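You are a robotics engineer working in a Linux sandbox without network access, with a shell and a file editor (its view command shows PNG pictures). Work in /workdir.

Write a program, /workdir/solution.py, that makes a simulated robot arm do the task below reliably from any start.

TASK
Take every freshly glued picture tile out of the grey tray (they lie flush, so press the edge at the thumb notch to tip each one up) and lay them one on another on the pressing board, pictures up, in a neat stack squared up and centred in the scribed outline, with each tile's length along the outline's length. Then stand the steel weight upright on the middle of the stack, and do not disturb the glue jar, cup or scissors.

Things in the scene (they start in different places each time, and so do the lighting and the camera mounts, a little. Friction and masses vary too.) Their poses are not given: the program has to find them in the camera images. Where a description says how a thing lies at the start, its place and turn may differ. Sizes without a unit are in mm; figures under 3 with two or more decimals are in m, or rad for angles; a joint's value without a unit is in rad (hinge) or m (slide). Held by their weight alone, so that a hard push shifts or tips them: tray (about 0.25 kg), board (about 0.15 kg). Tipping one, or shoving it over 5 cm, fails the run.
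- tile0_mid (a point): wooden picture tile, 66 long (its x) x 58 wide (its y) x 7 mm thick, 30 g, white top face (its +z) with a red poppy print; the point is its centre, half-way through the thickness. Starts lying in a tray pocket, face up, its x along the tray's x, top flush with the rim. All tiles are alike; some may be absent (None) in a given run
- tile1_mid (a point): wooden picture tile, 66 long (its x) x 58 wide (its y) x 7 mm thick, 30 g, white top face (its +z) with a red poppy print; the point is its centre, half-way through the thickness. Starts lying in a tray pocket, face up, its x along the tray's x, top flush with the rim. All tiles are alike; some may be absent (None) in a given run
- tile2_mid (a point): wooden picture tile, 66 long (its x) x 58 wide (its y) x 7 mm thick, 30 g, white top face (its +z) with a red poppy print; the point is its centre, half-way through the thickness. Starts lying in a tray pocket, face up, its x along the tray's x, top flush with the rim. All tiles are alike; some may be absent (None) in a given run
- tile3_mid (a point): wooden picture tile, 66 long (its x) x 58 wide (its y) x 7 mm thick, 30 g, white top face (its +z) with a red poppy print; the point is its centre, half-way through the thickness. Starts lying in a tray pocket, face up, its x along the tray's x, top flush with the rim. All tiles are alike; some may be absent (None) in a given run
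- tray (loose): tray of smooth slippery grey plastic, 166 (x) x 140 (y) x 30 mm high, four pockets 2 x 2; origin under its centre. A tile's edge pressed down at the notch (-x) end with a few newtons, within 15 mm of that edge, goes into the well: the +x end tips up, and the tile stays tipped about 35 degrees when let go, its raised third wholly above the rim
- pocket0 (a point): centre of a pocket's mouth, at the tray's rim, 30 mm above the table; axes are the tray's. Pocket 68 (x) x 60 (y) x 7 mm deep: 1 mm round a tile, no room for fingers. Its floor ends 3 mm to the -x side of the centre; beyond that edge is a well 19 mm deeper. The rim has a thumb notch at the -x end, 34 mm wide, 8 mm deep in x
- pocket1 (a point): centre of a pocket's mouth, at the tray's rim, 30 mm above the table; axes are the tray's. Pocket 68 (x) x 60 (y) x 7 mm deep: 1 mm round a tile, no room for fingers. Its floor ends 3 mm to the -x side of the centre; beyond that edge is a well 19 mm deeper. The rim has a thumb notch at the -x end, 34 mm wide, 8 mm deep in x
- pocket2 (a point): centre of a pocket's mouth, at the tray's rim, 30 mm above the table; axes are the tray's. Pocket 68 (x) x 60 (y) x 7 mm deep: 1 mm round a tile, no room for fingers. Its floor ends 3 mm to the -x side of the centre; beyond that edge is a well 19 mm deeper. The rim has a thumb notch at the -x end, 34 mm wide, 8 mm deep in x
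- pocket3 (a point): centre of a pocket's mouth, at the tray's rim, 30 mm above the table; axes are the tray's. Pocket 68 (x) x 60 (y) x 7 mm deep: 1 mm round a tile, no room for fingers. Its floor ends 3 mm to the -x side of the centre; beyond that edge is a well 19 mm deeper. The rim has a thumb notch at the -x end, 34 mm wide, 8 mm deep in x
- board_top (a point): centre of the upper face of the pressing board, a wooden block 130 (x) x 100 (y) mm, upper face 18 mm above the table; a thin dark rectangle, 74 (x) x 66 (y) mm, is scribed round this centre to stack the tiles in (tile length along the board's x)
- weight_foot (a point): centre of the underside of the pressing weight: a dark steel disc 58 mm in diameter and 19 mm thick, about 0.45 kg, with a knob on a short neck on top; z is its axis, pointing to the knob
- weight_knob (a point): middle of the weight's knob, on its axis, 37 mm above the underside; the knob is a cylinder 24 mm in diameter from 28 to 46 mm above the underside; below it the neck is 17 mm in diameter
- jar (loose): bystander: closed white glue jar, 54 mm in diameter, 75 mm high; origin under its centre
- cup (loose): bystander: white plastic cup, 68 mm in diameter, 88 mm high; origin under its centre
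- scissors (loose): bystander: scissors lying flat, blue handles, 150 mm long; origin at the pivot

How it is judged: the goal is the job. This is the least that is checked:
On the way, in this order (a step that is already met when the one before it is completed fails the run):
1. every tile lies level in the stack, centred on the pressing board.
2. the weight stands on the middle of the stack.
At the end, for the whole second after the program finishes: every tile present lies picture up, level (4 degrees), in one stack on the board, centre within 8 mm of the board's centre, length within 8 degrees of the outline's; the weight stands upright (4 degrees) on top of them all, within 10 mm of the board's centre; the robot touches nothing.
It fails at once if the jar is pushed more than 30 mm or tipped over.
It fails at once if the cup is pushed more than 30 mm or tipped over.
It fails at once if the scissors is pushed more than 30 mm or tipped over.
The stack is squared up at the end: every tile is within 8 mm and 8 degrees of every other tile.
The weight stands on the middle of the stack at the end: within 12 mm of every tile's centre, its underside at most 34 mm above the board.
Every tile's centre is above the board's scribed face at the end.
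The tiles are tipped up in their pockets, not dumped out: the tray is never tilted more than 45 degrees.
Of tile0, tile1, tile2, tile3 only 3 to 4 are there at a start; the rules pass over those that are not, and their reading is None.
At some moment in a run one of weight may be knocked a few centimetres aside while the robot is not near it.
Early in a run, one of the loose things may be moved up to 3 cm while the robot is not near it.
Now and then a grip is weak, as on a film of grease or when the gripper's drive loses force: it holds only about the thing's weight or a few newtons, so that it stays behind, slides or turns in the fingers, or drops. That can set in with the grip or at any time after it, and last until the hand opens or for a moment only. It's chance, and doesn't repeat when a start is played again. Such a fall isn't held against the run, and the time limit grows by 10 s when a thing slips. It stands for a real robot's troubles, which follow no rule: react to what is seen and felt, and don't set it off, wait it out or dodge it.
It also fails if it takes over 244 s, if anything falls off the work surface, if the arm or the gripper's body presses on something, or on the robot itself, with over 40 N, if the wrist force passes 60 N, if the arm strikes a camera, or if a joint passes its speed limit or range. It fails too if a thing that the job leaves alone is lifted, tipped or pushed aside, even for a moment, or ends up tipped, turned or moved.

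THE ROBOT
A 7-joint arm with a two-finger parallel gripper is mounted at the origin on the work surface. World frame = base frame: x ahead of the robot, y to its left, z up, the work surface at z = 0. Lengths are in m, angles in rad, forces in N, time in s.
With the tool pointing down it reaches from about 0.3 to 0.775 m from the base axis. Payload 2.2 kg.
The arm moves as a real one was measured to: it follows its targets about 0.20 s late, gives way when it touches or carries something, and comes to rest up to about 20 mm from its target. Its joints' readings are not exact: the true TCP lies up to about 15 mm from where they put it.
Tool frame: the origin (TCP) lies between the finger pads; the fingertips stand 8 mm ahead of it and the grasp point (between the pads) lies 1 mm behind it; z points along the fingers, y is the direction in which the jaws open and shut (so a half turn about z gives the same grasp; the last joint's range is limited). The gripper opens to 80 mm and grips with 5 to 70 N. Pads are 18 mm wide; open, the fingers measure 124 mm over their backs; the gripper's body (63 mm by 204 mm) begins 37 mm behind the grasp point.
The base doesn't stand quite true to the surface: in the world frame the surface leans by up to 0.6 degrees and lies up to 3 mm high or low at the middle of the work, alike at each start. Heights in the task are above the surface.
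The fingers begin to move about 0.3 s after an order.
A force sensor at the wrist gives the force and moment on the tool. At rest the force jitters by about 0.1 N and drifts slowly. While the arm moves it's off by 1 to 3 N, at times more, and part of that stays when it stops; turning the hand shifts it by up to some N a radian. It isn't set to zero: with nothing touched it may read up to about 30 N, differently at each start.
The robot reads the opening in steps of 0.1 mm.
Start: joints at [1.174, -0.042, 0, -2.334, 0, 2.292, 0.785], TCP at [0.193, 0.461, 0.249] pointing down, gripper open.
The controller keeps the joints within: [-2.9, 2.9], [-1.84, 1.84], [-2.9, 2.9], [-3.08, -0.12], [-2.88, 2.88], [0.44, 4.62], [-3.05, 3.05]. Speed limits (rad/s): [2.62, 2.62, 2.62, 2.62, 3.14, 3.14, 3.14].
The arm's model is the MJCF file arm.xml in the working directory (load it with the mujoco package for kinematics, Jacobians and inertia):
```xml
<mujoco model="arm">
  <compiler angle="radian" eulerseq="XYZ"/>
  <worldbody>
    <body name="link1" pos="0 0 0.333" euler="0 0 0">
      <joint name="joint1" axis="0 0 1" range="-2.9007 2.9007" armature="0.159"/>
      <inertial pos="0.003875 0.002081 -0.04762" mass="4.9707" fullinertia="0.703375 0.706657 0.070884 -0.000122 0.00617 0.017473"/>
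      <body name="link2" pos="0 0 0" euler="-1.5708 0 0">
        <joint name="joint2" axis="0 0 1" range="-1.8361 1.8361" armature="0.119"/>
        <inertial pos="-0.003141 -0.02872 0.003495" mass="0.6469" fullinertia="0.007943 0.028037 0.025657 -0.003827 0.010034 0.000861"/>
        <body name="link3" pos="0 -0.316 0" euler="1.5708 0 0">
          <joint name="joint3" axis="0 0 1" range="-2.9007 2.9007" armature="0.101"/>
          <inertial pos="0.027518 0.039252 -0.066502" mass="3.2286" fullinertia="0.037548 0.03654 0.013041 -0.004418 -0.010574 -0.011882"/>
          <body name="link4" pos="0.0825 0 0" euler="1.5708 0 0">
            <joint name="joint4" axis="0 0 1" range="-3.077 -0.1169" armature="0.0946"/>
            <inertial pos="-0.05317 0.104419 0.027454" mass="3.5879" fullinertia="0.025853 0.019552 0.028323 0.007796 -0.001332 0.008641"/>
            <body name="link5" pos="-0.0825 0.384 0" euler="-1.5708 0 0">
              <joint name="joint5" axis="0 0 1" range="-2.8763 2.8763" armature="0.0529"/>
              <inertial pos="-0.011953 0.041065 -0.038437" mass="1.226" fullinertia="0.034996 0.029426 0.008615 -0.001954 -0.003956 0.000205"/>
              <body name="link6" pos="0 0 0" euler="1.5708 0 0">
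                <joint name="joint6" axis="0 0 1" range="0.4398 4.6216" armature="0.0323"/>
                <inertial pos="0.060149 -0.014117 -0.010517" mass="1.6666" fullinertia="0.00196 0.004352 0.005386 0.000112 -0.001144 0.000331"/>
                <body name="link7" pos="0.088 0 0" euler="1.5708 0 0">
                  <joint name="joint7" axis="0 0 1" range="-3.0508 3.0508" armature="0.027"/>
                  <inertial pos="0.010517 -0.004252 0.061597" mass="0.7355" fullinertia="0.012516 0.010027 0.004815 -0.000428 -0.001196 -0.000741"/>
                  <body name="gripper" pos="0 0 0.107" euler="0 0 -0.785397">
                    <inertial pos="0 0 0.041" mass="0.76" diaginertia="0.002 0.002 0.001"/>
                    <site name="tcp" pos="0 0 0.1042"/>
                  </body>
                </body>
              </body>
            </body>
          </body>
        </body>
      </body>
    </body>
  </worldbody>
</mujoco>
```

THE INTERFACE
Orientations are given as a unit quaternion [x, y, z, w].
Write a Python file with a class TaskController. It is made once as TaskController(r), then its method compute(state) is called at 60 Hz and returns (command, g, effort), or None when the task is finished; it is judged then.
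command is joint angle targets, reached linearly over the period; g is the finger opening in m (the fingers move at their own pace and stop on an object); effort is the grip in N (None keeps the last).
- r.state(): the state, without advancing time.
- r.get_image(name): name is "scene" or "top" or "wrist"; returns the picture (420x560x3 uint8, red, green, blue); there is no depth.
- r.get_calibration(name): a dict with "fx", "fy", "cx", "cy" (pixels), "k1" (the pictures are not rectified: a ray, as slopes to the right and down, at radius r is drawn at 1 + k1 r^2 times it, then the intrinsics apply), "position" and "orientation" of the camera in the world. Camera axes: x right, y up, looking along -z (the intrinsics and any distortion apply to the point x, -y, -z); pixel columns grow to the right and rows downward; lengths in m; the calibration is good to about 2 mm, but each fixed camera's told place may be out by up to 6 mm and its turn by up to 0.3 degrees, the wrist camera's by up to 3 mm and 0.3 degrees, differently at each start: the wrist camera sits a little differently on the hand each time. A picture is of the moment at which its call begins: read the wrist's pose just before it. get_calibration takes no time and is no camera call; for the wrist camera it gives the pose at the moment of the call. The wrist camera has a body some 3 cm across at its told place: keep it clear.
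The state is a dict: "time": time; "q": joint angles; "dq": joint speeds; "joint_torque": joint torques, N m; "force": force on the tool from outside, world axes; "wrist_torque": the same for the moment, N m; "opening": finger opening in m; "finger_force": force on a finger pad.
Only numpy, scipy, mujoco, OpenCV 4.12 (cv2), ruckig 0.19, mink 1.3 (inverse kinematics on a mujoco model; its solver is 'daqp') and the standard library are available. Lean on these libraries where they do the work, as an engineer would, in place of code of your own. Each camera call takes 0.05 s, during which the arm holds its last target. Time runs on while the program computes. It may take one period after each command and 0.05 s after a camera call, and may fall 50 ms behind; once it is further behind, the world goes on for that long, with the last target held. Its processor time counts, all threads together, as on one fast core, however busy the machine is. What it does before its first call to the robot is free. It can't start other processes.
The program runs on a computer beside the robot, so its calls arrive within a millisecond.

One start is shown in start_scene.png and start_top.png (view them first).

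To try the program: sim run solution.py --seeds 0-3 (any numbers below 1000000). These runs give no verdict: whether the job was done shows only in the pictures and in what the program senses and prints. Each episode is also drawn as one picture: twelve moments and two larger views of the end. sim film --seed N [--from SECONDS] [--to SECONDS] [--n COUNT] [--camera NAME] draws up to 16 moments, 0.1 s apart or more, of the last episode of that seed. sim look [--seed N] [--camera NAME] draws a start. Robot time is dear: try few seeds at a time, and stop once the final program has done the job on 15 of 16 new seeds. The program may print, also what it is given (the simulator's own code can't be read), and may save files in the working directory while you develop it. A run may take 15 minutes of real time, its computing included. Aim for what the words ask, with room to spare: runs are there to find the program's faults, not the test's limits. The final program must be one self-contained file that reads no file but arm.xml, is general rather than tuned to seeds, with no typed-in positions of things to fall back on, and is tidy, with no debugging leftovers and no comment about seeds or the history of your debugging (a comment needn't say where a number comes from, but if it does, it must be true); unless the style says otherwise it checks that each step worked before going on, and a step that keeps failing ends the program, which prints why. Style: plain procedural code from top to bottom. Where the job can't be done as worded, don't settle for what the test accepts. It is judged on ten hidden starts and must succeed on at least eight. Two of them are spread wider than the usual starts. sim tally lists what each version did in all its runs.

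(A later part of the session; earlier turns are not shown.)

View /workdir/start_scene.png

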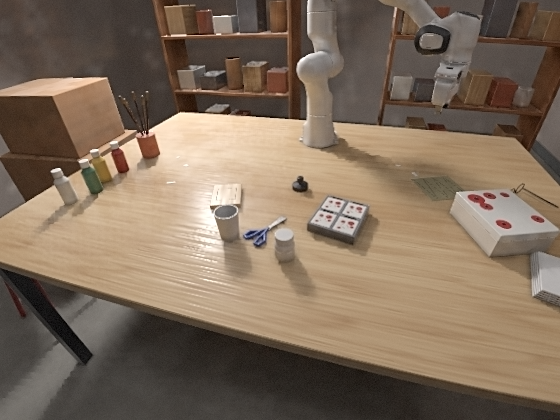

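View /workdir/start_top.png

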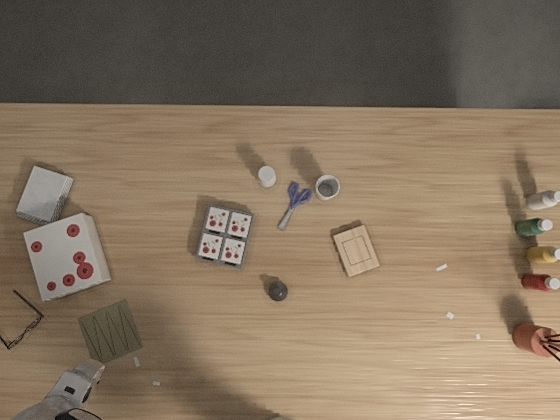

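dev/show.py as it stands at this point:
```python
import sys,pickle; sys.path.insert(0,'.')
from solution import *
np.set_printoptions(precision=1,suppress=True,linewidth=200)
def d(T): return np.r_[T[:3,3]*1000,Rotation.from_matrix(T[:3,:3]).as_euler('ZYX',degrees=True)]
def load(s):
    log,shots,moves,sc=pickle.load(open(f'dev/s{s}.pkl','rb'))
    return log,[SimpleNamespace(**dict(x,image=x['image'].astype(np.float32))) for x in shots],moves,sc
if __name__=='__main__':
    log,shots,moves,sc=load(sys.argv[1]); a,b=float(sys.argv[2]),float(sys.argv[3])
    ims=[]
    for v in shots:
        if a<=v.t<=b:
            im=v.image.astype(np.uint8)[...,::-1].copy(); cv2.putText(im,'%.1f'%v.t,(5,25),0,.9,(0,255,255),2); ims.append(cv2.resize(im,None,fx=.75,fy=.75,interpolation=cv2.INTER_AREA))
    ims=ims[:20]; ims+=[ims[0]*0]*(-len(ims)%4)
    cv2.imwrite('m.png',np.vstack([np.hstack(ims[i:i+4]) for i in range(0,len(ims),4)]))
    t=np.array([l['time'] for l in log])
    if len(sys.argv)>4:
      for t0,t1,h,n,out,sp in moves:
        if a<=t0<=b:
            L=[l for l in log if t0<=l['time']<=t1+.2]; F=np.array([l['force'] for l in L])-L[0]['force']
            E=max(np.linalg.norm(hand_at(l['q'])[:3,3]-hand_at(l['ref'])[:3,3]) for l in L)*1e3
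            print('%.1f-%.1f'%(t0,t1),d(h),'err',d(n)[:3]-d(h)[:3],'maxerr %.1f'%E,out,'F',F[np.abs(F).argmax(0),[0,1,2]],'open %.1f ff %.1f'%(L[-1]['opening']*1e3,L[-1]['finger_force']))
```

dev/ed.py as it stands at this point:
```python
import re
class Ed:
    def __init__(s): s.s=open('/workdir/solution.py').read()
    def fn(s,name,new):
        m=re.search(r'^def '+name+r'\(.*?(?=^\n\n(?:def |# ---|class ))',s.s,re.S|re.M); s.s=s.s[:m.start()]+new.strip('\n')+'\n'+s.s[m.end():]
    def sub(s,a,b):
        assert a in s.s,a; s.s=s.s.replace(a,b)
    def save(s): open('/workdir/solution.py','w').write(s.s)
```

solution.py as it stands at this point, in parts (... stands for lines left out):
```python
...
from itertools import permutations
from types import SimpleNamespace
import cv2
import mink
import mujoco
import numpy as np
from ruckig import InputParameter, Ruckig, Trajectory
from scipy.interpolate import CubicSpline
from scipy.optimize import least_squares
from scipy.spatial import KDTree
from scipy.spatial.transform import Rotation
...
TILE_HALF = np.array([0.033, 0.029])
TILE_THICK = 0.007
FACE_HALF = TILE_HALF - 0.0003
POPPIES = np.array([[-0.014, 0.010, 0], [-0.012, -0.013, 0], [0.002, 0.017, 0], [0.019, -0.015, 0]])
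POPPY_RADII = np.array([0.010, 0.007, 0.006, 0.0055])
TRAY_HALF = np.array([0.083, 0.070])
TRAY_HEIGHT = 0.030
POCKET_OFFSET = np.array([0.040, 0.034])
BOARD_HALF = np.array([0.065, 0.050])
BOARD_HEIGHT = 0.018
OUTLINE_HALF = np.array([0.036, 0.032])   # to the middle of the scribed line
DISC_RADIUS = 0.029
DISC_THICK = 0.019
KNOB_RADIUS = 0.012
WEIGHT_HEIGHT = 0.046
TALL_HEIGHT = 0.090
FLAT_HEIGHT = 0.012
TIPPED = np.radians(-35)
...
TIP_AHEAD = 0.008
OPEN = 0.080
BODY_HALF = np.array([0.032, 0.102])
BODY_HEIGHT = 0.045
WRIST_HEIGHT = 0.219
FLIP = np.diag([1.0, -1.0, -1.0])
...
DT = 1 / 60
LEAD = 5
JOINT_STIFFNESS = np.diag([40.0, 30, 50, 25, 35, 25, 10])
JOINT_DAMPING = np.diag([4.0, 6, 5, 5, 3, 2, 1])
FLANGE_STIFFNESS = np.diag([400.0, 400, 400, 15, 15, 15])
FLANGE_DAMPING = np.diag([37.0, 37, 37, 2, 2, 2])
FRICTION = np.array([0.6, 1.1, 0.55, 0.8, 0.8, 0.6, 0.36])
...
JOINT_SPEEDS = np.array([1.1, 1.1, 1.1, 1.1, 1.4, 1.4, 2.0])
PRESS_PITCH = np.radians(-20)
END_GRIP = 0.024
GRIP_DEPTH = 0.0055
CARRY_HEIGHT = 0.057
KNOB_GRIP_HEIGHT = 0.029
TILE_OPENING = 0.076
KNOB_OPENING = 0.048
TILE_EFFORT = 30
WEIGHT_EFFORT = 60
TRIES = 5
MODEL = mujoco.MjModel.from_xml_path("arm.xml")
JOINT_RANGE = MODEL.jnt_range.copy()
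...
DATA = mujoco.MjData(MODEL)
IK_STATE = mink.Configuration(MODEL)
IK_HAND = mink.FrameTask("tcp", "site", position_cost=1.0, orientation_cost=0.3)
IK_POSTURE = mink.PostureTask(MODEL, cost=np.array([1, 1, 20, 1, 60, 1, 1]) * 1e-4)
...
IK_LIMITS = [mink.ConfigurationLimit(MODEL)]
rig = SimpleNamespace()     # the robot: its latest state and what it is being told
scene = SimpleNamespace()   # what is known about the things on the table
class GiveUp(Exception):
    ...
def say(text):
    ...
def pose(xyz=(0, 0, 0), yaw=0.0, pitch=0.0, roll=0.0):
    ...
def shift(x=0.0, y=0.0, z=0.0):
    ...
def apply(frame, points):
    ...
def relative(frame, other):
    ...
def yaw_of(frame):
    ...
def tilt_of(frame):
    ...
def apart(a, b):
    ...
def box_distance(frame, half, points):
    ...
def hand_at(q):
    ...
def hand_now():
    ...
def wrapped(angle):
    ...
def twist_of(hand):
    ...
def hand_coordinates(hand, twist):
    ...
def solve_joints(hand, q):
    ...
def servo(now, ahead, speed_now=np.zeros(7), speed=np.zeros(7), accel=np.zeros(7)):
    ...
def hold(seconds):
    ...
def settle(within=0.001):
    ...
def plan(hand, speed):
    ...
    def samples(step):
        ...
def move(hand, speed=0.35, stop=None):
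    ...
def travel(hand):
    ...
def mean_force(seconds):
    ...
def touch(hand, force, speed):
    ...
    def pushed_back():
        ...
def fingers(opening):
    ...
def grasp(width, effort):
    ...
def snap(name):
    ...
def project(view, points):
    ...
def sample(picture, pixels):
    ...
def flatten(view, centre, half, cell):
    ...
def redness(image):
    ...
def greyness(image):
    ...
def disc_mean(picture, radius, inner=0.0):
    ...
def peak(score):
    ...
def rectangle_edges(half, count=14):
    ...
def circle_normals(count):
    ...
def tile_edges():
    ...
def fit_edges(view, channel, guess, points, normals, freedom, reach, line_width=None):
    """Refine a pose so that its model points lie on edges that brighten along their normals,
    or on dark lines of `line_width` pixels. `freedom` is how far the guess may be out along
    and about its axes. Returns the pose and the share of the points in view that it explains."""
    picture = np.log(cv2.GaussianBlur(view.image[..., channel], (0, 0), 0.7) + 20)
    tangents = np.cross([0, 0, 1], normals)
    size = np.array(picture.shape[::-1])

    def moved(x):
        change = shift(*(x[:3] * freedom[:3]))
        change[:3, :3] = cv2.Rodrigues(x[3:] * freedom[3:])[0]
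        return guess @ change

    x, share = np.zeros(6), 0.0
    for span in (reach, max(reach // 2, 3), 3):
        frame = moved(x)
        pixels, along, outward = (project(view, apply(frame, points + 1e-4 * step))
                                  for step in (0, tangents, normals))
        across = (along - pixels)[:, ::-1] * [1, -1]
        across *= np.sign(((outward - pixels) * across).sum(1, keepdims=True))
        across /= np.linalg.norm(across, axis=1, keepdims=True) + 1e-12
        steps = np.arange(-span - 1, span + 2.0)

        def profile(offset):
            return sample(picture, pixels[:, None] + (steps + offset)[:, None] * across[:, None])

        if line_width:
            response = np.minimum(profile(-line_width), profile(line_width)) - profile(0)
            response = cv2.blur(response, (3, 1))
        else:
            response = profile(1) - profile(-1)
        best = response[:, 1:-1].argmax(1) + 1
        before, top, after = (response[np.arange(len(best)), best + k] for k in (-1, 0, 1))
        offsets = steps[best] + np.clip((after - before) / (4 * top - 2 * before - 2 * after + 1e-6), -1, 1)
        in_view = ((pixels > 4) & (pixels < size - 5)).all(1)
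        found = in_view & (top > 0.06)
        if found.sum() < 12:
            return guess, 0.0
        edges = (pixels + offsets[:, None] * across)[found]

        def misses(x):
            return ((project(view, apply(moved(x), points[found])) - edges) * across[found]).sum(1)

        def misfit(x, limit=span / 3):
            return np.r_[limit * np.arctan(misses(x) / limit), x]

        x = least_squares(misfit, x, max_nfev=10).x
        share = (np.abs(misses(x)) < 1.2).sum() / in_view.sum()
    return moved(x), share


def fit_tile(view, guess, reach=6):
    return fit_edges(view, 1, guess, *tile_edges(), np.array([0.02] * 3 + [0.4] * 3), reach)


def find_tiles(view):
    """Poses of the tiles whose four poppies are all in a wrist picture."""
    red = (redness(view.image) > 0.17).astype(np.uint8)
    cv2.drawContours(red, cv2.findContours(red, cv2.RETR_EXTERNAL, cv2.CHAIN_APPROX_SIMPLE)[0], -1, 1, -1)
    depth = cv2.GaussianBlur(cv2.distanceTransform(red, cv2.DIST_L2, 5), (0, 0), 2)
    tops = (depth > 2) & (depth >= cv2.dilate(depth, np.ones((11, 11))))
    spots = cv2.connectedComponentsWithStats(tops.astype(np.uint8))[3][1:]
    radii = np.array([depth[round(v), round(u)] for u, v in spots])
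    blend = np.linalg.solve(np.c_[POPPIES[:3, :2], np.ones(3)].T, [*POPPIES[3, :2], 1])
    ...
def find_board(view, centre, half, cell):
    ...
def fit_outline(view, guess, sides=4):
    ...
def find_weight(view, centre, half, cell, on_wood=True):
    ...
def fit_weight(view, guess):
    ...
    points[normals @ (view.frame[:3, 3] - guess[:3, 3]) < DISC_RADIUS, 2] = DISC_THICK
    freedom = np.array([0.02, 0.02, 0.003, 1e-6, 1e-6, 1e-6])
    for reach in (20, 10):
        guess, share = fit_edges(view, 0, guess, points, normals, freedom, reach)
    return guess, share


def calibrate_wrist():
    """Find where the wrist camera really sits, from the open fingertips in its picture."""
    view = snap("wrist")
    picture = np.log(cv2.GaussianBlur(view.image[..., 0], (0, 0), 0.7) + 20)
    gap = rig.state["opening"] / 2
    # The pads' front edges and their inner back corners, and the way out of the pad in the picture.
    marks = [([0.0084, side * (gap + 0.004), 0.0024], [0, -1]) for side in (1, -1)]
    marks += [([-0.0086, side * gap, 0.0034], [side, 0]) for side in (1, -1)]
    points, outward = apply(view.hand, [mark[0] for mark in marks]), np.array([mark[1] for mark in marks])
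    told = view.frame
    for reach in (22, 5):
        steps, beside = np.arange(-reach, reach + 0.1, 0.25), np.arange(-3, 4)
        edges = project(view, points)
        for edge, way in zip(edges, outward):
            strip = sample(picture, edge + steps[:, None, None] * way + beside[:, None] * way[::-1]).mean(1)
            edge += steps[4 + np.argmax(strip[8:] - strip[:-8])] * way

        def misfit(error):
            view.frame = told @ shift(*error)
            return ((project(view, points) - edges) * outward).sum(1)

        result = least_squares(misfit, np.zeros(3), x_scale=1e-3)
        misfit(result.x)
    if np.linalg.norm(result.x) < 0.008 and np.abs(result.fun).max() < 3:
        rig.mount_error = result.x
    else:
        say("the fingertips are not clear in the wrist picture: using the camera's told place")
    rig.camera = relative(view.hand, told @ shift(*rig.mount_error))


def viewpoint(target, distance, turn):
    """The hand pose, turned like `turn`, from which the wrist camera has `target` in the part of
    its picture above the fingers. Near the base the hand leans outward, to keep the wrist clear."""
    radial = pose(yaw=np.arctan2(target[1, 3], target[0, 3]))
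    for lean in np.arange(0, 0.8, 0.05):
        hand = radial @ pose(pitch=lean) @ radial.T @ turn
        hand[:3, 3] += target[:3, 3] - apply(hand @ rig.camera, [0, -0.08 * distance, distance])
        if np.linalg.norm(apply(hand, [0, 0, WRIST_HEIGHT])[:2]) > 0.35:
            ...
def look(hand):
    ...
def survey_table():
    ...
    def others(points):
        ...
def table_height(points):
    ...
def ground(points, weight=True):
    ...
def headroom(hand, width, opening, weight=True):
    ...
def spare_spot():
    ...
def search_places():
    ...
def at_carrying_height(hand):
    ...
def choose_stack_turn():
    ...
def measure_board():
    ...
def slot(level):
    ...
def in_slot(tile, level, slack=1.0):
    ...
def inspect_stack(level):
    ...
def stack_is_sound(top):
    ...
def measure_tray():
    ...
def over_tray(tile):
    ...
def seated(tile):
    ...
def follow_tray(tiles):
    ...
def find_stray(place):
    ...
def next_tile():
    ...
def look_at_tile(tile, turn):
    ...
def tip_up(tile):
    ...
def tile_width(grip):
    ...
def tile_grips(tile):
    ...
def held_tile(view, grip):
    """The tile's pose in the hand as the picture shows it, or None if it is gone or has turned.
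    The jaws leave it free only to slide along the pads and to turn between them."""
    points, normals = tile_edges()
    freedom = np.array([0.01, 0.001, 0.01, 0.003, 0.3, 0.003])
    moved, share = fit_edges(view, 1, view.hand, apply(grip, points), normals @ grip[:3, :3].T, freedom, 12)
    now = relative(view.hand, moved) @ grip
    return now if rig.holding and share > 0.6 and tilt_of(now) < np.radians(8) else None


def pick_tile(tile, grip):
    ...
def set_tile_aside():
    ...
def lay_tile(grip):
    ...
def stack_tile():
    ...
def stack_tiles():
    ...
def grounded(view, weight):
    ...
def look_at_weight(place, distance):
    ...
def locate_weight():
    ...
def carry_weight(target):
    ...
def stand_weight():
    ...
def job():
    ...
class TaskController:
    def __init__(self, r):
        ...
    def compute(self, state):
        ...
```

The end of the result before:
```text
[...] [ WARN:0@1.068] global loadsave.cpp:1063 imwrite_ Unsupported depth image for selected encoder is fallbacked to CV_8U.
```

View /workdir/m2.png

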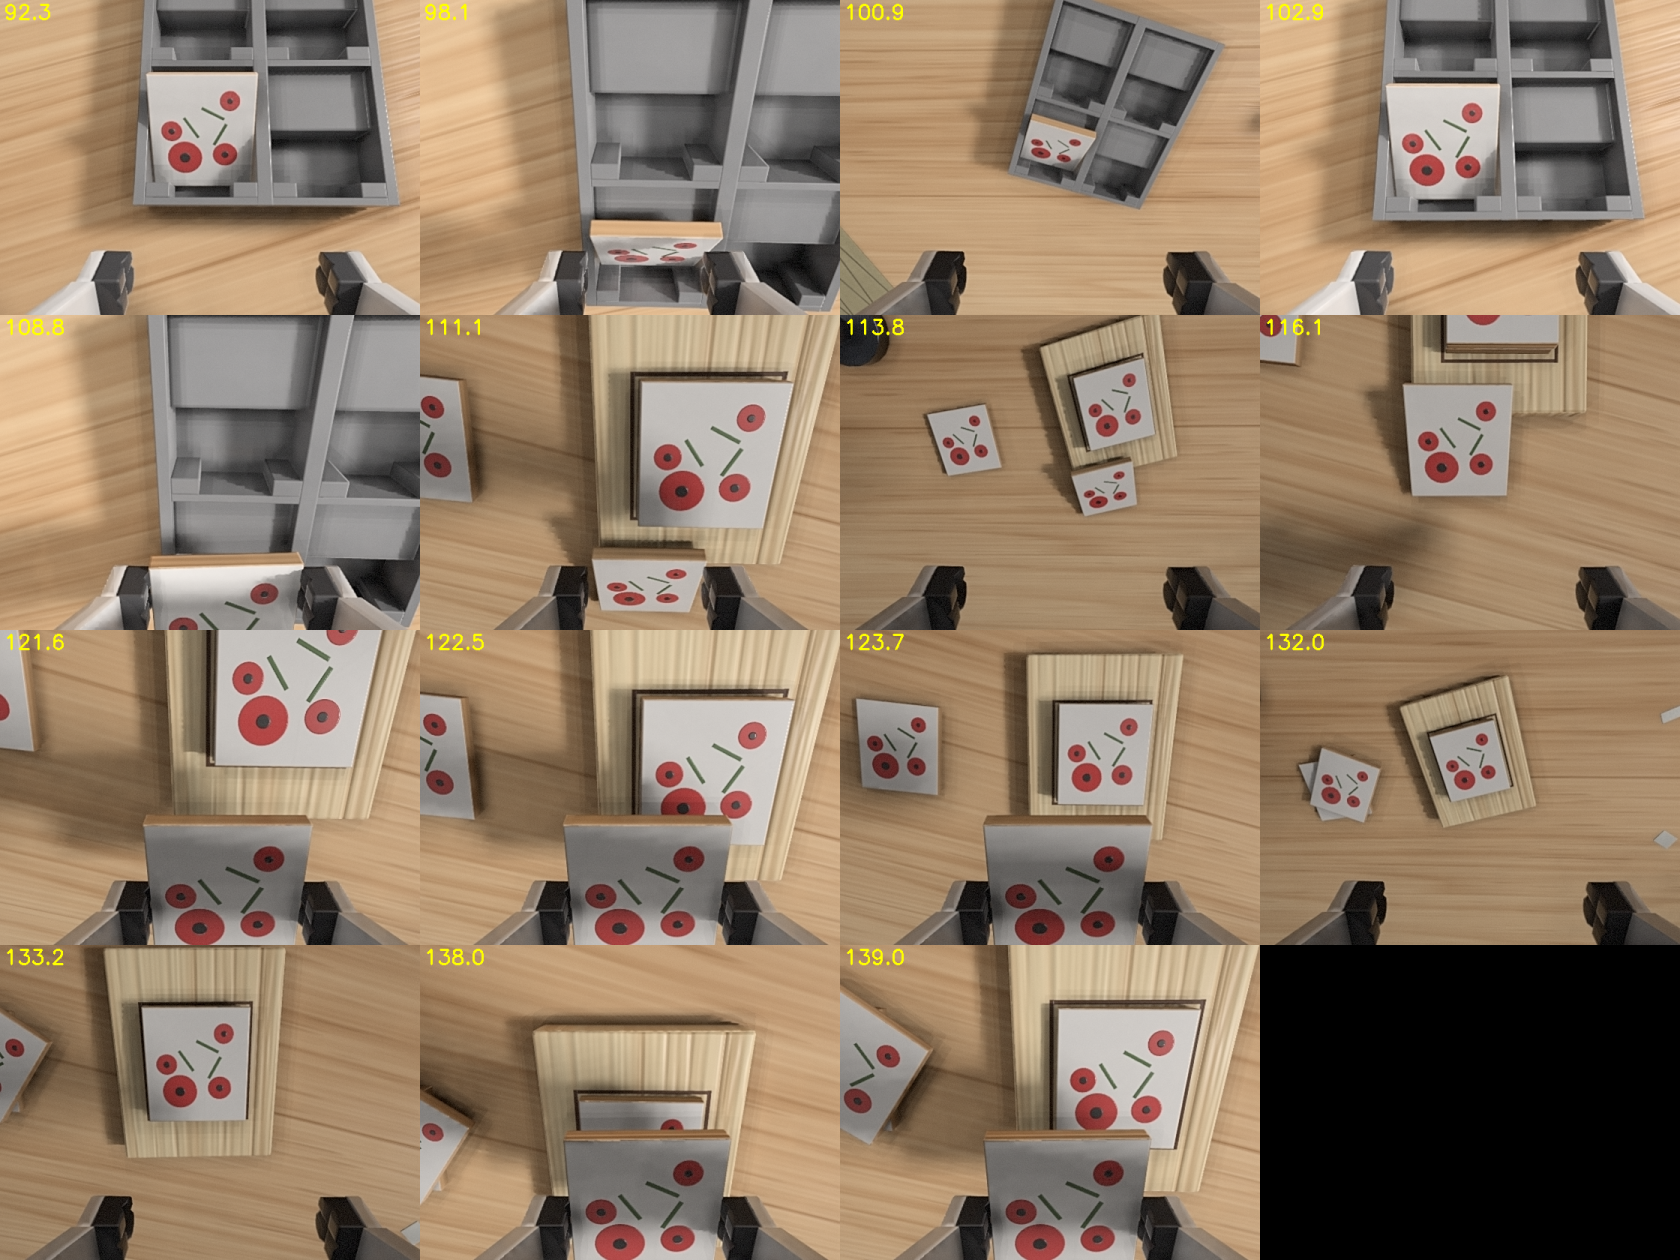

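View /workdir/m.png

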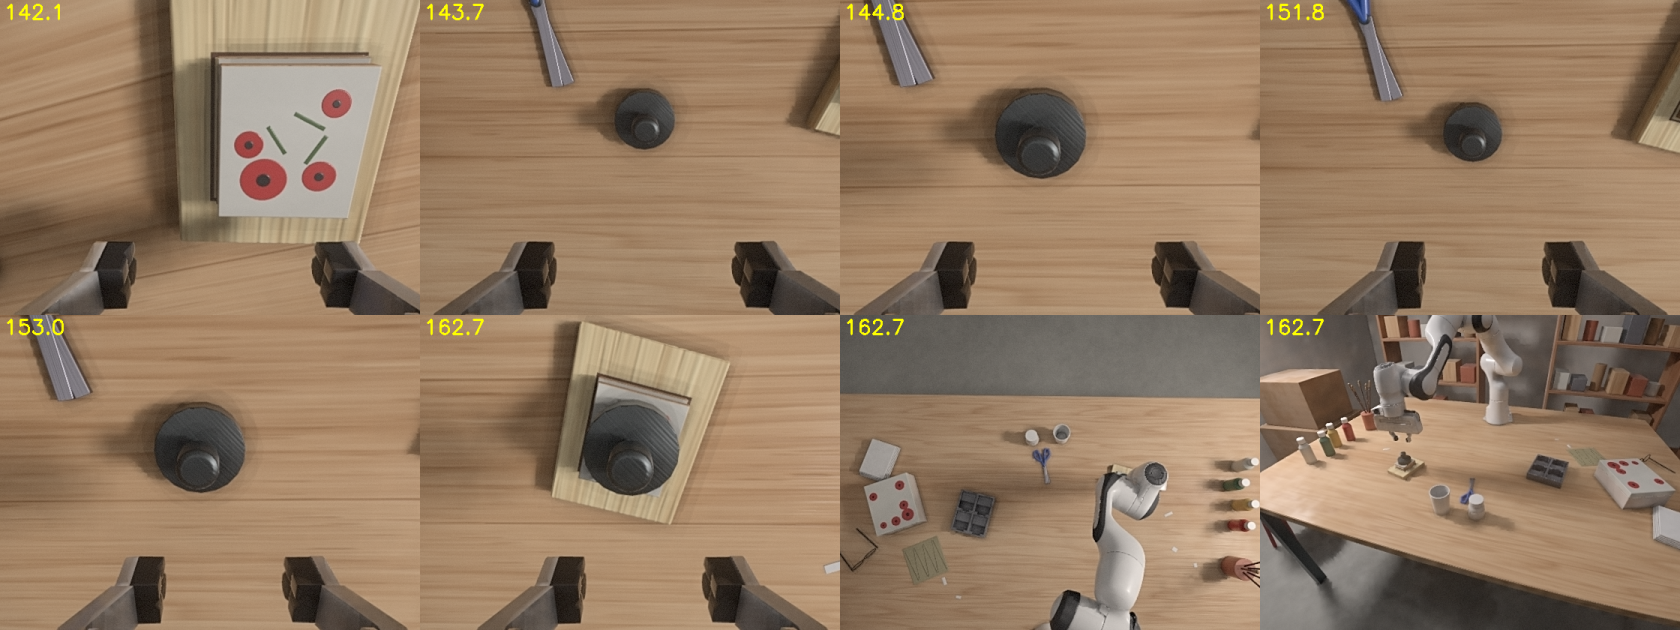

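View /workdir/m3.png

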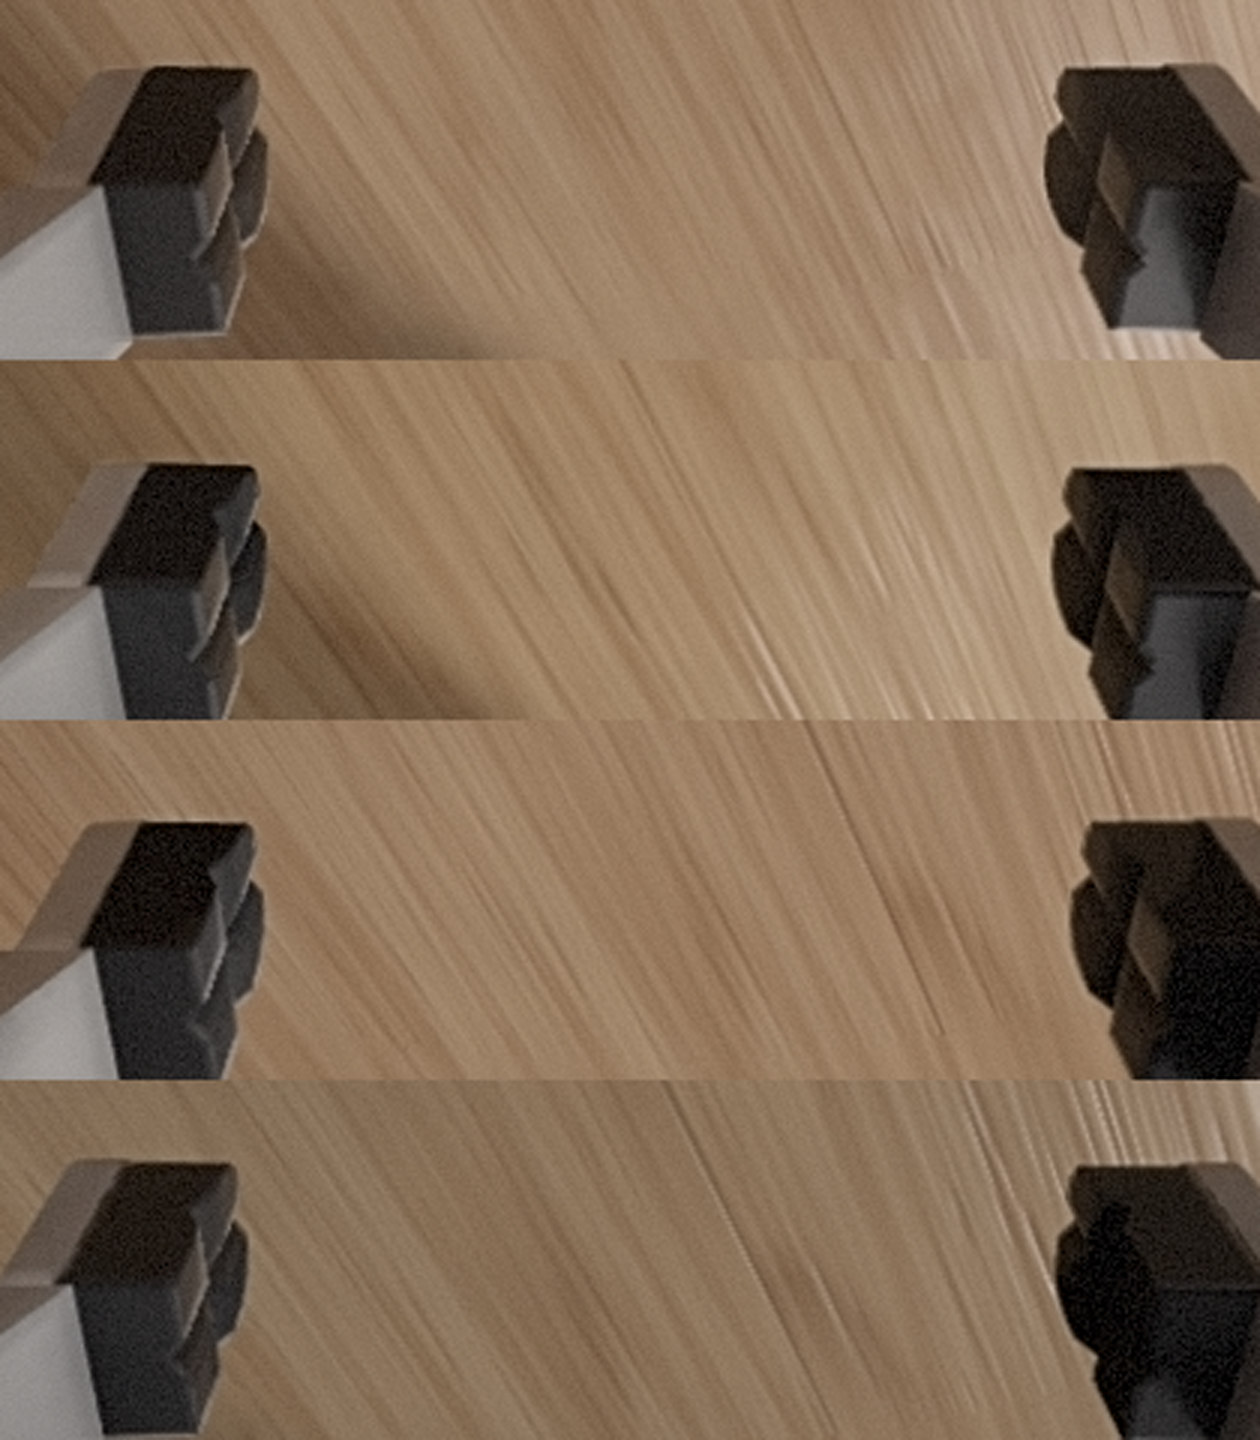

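```bash
cd /workdir; python - <<'E'
import sys; sys.path.insert(0,'dev')
from show import *
import solution as S
log,shots,moves,sc=load(2)
for n in sc['notes']:
    if 111<n[0]<111.2 or 122<n[0]<124 or 131<n[0]<140: print(n)
log,shots,moves,sc=load(4)
for n in sc['notes']:
    if 70<n[0]<72 or 61<n[0]<62: print(n)
ls=S.least_squares
def f(*a,**k):
    r=ls(*a,**k); print(r.x*1e3,r.fun); return r
S.least_squares=f
for s in (4,2,6,17):
    log,shots,moves,sc=load(s); v=shots[1]; S.snap=lambda n:v; rig.state=dict(opening=v.opening,time=0); rig.mount_error=np.zeros(3); print(s,v.opening,d(relative(v.hand,v.frame)),v.optics[[0,0,1],[0,2,2]]); calibrate_wrist()
E
python dev/show.py 4 58 90
```

View /workdir/m.png

```text
(111.075, 'tile', [461.3, -292.5, 35.0, 16.5, -0.7, -2.0], [0.0, 0.1, 0.3, 0.4, -0.1, -0.4], np.float64(0.88))
(111.075, 'tile', [374.6, -294.1, 21.7, 17.0, -21.1, -1.7], [6.5, 0.9, 2.5, 0.8, 0.8, -1.9], np.float64(0.92))
(111.075, 'outline', [459.7, -293.2, 21.0, 16.2, -0.0, -0.0], [-0.1, 0.0, -0.0, 0.0, 0.0, -0.0], np.float64(1.0))
(111.075, 'outline', [459.7, -293.2, 21.0, 16.2, -0.0, -0.0], [-1.7, -0.2, -0.0, -0.3, -0.0, -0.0], np.float64(1.0))
(111.075, 'held', [410.3, -280.9, 50.8, 16.3, 2.9, -0.0], [-5.3, -1.6, -8.9, -0.0, 2.9, -0.1], np.float64(0.45))
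(122.5333, 'tile', [417.2, -276.4, 64.6, 15.7, 2.8, -0.1], [0.5, 0.1, 0.5, 0.0, 1.0, -1.0], np.float64(0.65))
(122.5333, 'outline', [459.8, -293.2, 21.0, 16.2, -0.0, -0.0], [0.1, -0.0, 0.0, 0.0, -0.0, -0.0], np.float64(0.93))
(123.6667, 'tile', [415.9, -276.9, 126.2, 15.8, -4.4, 0.0], [0.6, 0.1, 0.6, 0.0, 0.7, -1.0], np.float64(0.67))
(123.6667, 'tile', [461.4, -293.5, 40.5, 16.7, -5.2, -4.7], [1.0, -0.3, 6.4, -0.7, -5.9, 3.2], np.float64(0.72))
(123.6667, 'tile', [461.4, -293.4, 40.5, 16.9, -5.1, -5.1], [-1.4, -0.9, 5.1, -2.4, -26.4, 9.6], np.float64(0.72))
(123.6667, 'tile', [420.4, -154.5, 6.2, 10.2, -0.2, -1.4], [-0.3, 0.2, -0.9, 0.5, 2.5, -1.4], np.float64(0.99))
(123.6667, 'tile', [420.4, -154.4, 6.2, 14.4, 11.8, 39.3], [0.9, -1.9, -5.4, 3.7, -12.4, -13.1], np.float64(0.43))
(123.6667, 'outline', [459.0, -294.8, 21.0, 16.2, -0.0, -0.0], [-1.2, -1.3, -0.0, -0.0, -0.0, 0.0], np.float64(1.0))
(123.6667, 'outline', [459.0, -294.8, 21.0, 16.2, -0.0, 0.0], [-2.8, -0.6, 0.0, -0.7, -0.0, 0.0], np.float64(1.0))
(123.6667, 'held', [414.9, -277.1, 121.1, 16.2, -7.0, -0.1], [-0.0, -0.1, -0.0, -0.1, -0.1, -0.0], np.float64(0.66))
(132.0083, 'tile', [460.8, -299.5, 43.5, 15.9, -3.7, -2.7], [2.2, -1.6, 5.6, -0.1, 0.2, 0.5], np.float64(0.84))
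(132.0083, 'tile', [460.6, -299.4, 42.8, 15.8, -3.3, -2.5], [-1.3, -0.2, 1.3, 7.5, -44.2, -18.2], np.float64(0.85))
(132.0083, 'tile', [426.4, -172.3, 17.3, -21.7, -1.6, -1.8], [5.9, -3.1, 10.5, 0.5, -3.0, -1.4], np.float64(0.92))
(132.0083, 'tile', [422.0, -167.7, 5.1, -6.3, 46.3, 35.5], [3.1, -1.5, -4.1, 2.9, -8.7, -0.7], np.float64(0.44))
(133.1917, 'tile', [460.3, -293.9, 36.0, 16.1, -1.4, -2.7], [0.6, 0.0, 2.7, 0.2, -3.8, -1.0], np.float64(0.84))
(133.1917, 'tile', [460.3, -293.9, 36.0, 16.1, -1.4, -2.7], [-0.5, 0.3, 0.9, 0.8, -26.9, -3.3], np.float64(0.83))
(138.0083, 'held', [461.1, -294.1, 58.6, 16.1, 3.9, 0.0], [0.5, -0.1, -1.5, 0.0, 3.9, 0.1], np.float64(0.63))
(138.975, 'tile', [415.4, -278.1, 65.1, 15.6, 3.5, 1.4], [0.4, 0.0, 0.3, -0.2, 1.4, -1.1], np.float64(0.67))
(138.975, 'tile', [460.7, -292.0, 27.8, 16.0, -0.2, -2.2], [0.8, 0.3, 1.9, -0.8, 0.2, 2.7], np.float64(0.78))
(138.975, 'outline', [459.5, -293.4, 21.0, 16.4, -0.0, -0.0], [0.9, 1.2, -0.0, 0.2, 0.0, -0.0], np.float64(0.89))
(138.975, 'outline', [459.5, -293.4, 21.0, 16.4, -0.0, -0.0], [-1.5, -1.0, -0.0, 0.4, -0.0, -0.0], np.float64(0.89))
(138.975, 'held', [414.3, -278.3, 60.7, 16.2, -0.3, -0.0], [0.0, -0.0, -0.0, -0.0, -0.2, 0.1], np.float64(0.63))
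(70.3667, 'tile', [597.6, -268.7, 64.8, -14.0, 1.8, -0.3], [0.9, 0.0, 0.7, -0.7, 0.7, 0.4], np.float64(0.79))
(70.3667, 'outline', [626.9, -306.2, 20.8, -14.4, -0.0, -0.0], [-0.2, -1.2, -0.0, -0.5, -0.0, 0.0], np.float64(0.68))
(71.3833, 'tile', [596.8, -269.2, 124.3, -14.2, -4.8, 0.3], [0.9, 0.1, 0.7, -0.8, 1.1, 0.6], np.float64(0.78))
(71.3833, 'outline', [627.1, -307.1, 20.8, -14.5, -0.0, -0.0], [0.2, -2.0, -0.0, -0.6, -0.0, 0.0], np.float64(0.71))
(71.3833, 'held', [596.4, -268.9, 120.0, -14.0, -6.5, 0.0], [-0.2, -0.1, -0.2, -0.0, 0.4, -0.0], np.float64(0.8))
4 0.08001 [ 84.9   6.5  91.1 -90.   -0.  157.4] [392.2 275.8 202. ]
[2.3 5.1 8.2] [-0.4  0.4  0.  -0. ]
[2.8 4.6 6.9] [-0.  0.  0. -0.]
   0.0 s  the fingertips are not clear in the wrist picture: using the camera's told place
2 0.08001 [ 84.9   6.6  91.1 -90.   -0.  157.4] [392.2 275.8 202. ]
[-0.4 -1.7 -1.7] [-0.5  0.5  0.  -0. ]
[-0.4 -1.4 -0.8] [-0.5  0.5  0.  -0. ]
6 0.08001 [ 84.9   6.5  91.1 -90.   -0.  157.4] [392.2 275.8 202. ]
[-1.1 -0.1  1.7] [ 0.1 -0.1 -0.   0. ]
[-1.2  0.   2.2] [ 0.1 -0.1 -0.   0. ]
17 0.08001 [ 84.9   6.6  91.1 -90.   -0.  157.4] [392.2 275.8 202. ]
[0.5 2.  3.4] [-0.4  0.4  0.  -0. ]
[0.4 1.8 2.5] [-0.9  0.9  0.  -0. ]
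```

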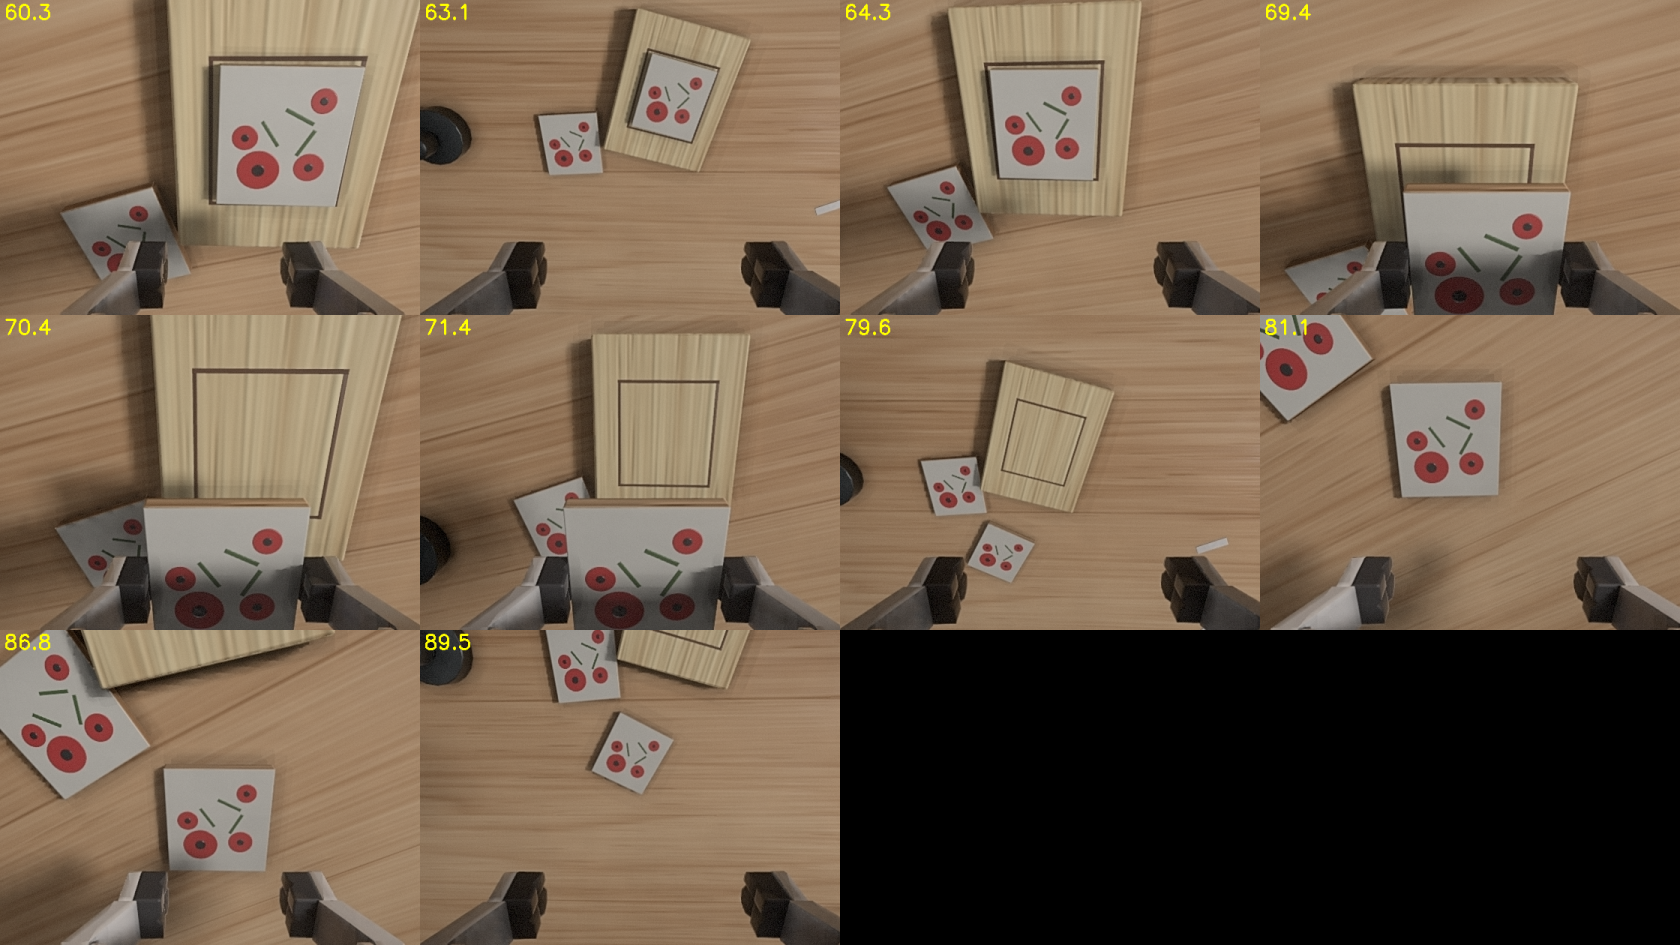

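```bash
cd /workdir; cp solution.py dev/v2.py; python - <<'E'
import sys,re; sys.path.insert(0,'dev')
from ed import Ed
e=Ed()
e.fn('calibrate_wrist','''
def calibrate_wrist():
    """Find where the wrist camera really sits, from the open fingertips in its picture: the rows
    of the pads' front edges and the columns of their innermost corners."""
    view = snap("wrist")
    picture = np.log(cv2.GaussianBlur(view.image[..., 0], (0, 0), 0.7) + 20)
    gap = rig.state["opening"] / 2
    marks = apply(view.hand, [[0.0084, side * (gap + 0.004), 0.0024] for side in (1, -1)]
                  + [[-0.0086, side * gap, 0.0034] for side in (1, -1)])
    steps = np.arange(-22, 22.1, 0.25)

    def edge(pixel, way):
        strip = sample(picture, pixel + steps[:, None, None] * way + np.arange(-2, 3)[:, None] * way[::-1])
        return pixel + steps[4 + np.argmax((strip[8:] - strip[:-8]).mean(1))] * way

    expected = project(view, marks)
    rows = [edge(pixel, np.array([0, -1]))[1] for pixel in expected[:2]]
    columns = [side * max(side * edge([pixel[0], row + down], np.array([side, 0]))[0] for down in range(28, 44, 3))
               for pixel, row, side in zip(expected[2:], rows, (1, -1))]
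    told = view.frame

    def misfit(error):
        view.frame = told @ shift(*error)
        pixels = project(view, marks)
        return np.r_[pixels[:2, 1] - rows, pixels[2:, 0] - columns]

    result = least_squares(misfit, np.zeros(3), x_scale=1e-3)
    if np.linalg.norm(result.x) < 0.007 and np.abs(result.fun).max() < 3:
        rig.mount_error = result.x
    else:
        say("the fingertips are not clear in the wrist picture: using the camera's told place")
    rig.camera = relative(view.hand, told @ shift(*rig.mount_error))
''')
e.sub('''        best = response[:, 1:-1].argmax(1) + 1
''','''        best = (response / (1 + (steps / span) ** 2))[:, 1:-1].argmax(1) + 1
''')
e.sub("offsets = steps[best] + np.clip((after - before) / (4 * top - 2 * before - 2 * after + 1e-6), -1, 1)","offsets = steps[best] + np.clip((after - before) / np.maximum(4 * top - 2 * (before + after), 1e-6), -1, 1)")
e.fn('fit_tile','''
def fit_tile(view, guess, reach=6):
    """Refine a tile's pose on its poppies first, because other edges may lie near its border."""
    points, normals = tile_edges()
    freedom = np.array([0.02] * 3 + [0.4] * 3)
    guess, _ = fit_edges(view, 2, guess, points[-64:], normals[-64:], freedom, reach)
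    return fit_edges(view, 2, guess, points, normals, freedom, 3)
''')
e.sub("for span in (reach, max(reach // 2, 3), 3):","for span in sorted({reach, max(reach // 2, 3), 3}, reverse=True) + [2]:")
e.sub("fit_edges(view, 1, view.hand,","fit_edges(view, 2, view.hand,")
e.save()
E
cat > dev/ev.py <<'E'
import sys; sys.path.insert(0,'dev')
from show import *
import solution as S, v2, time
for s in (1,21,30,3,7,4,2,6,17):
    log,shots,moves,sc=load(s); v=[x for x in shots if x.name=='wrist'][0]; w=[x for x in shots if x.name=='wrist'][1]
    old=relative(v.hand,w.hand@np.eye(4)); old=relative(w.hand,w.frame)[:3,3]
    S.snap=lambda n:v; rig.state=dict(opening=v.opening,time=0); rig.mount_error=np.zeros(3); calibrate_wrist(); print(s,(rig.mount_error*1e3).round(2),'new-old cam in hand',((rig.camera[:3,3]-old)*1e3).round(2))
for name,M in (('old',v2),('new',S)):
  R=[];N=0;t0=time.time();c=0
  for s in (21,30,4,2,6,17):
    log,shots,moves,sc=load(s); b=sc['board']
    for v in shots:
        if v.name!='wrist': continue
        T=M.find_tiles(v); N+=len(T); c+=1
        for t in T:
            e=d(relative(b,t))
            if np.hypot(*e[:2])<9 and e[2]<32: R.append([v.frame[2,3]*1e3,(e[2]+3.5)%7-3.5,e[4],e[5],M.fit_tile(v,t)[1]])
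  R=np.array(R); print(name,N,(time.time()-t0)/c)
  for m in (R[:,0]<160,R[:,0]>=160): print(m.sum(),R[m].mean(0).round(2).tolist(),R[m].std(0).round(2).tolist(),np.abs(R[m]).max(0),R[m,4].min())
E
python dev/ev.py
```

```text
1 [ 1.8 -1.3 -2.1] new-old cam in hand [ 1.8 -0.1  5.1]
21 [-0.2  0.6 -1.3] new-old cam in hand [1.  0.2 4.3]
30 [-0.4 -1.5 -4. ] new-old cam in hand [ 1.  -0.   4.2]
3 [-0.3 -0.  -0.9] new-old cam in hand [ 0.8 -0.1  4.1]
7 [ 0.5 -0.2 -1.7] new-old cam in hand [0.7 0.1 3.9]
4 [-0.2  1.3 -4.4] new-old cam in hand [0.5 0.2 4.6]
2 [-0.6 -2.2 -3.1] new-old cam in hand [1.6 0.2 1.9]
6 [-1.2 -0.7 -0. ] new-old cam in hand [ 1.5 -0.   1.8]
17 [0.3 0.9 0. ] new-old cam in hand [1.8 0.1 2. ]
old 309 0.04465145270029704
55 [150.12, 0.43, -0.44, -0.95, 0.91] [1.5, 0.41, 0.9, 1.26, 0.06] [152.3   1.4   1.6   2.6   1. ] 0.75
15 [255.76, 1.54, -0.64, -0.01, 0.92] [43.19, 1.3, 1.67, 2.73, 0.09] [310.    3.5   5.1   5.1   1. ] 0.7083333333333334
new 317 0.06970636579725477
55 [150.12, 0.47, -0.4, -1.05, 0.91] [1.5, 0.42, 0.87, 1.28, 0.06] [152.3   1.5   1.6   2.7   1. ] 0.7166666666666667
15 [255.76, 0.95, -0.06, 0.11, 0.94] [43.19, 1.85, 1.15, 2.31, 0.08] [310.    3.5   2.5   3.3   1. ] 0.7833333333333333
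```

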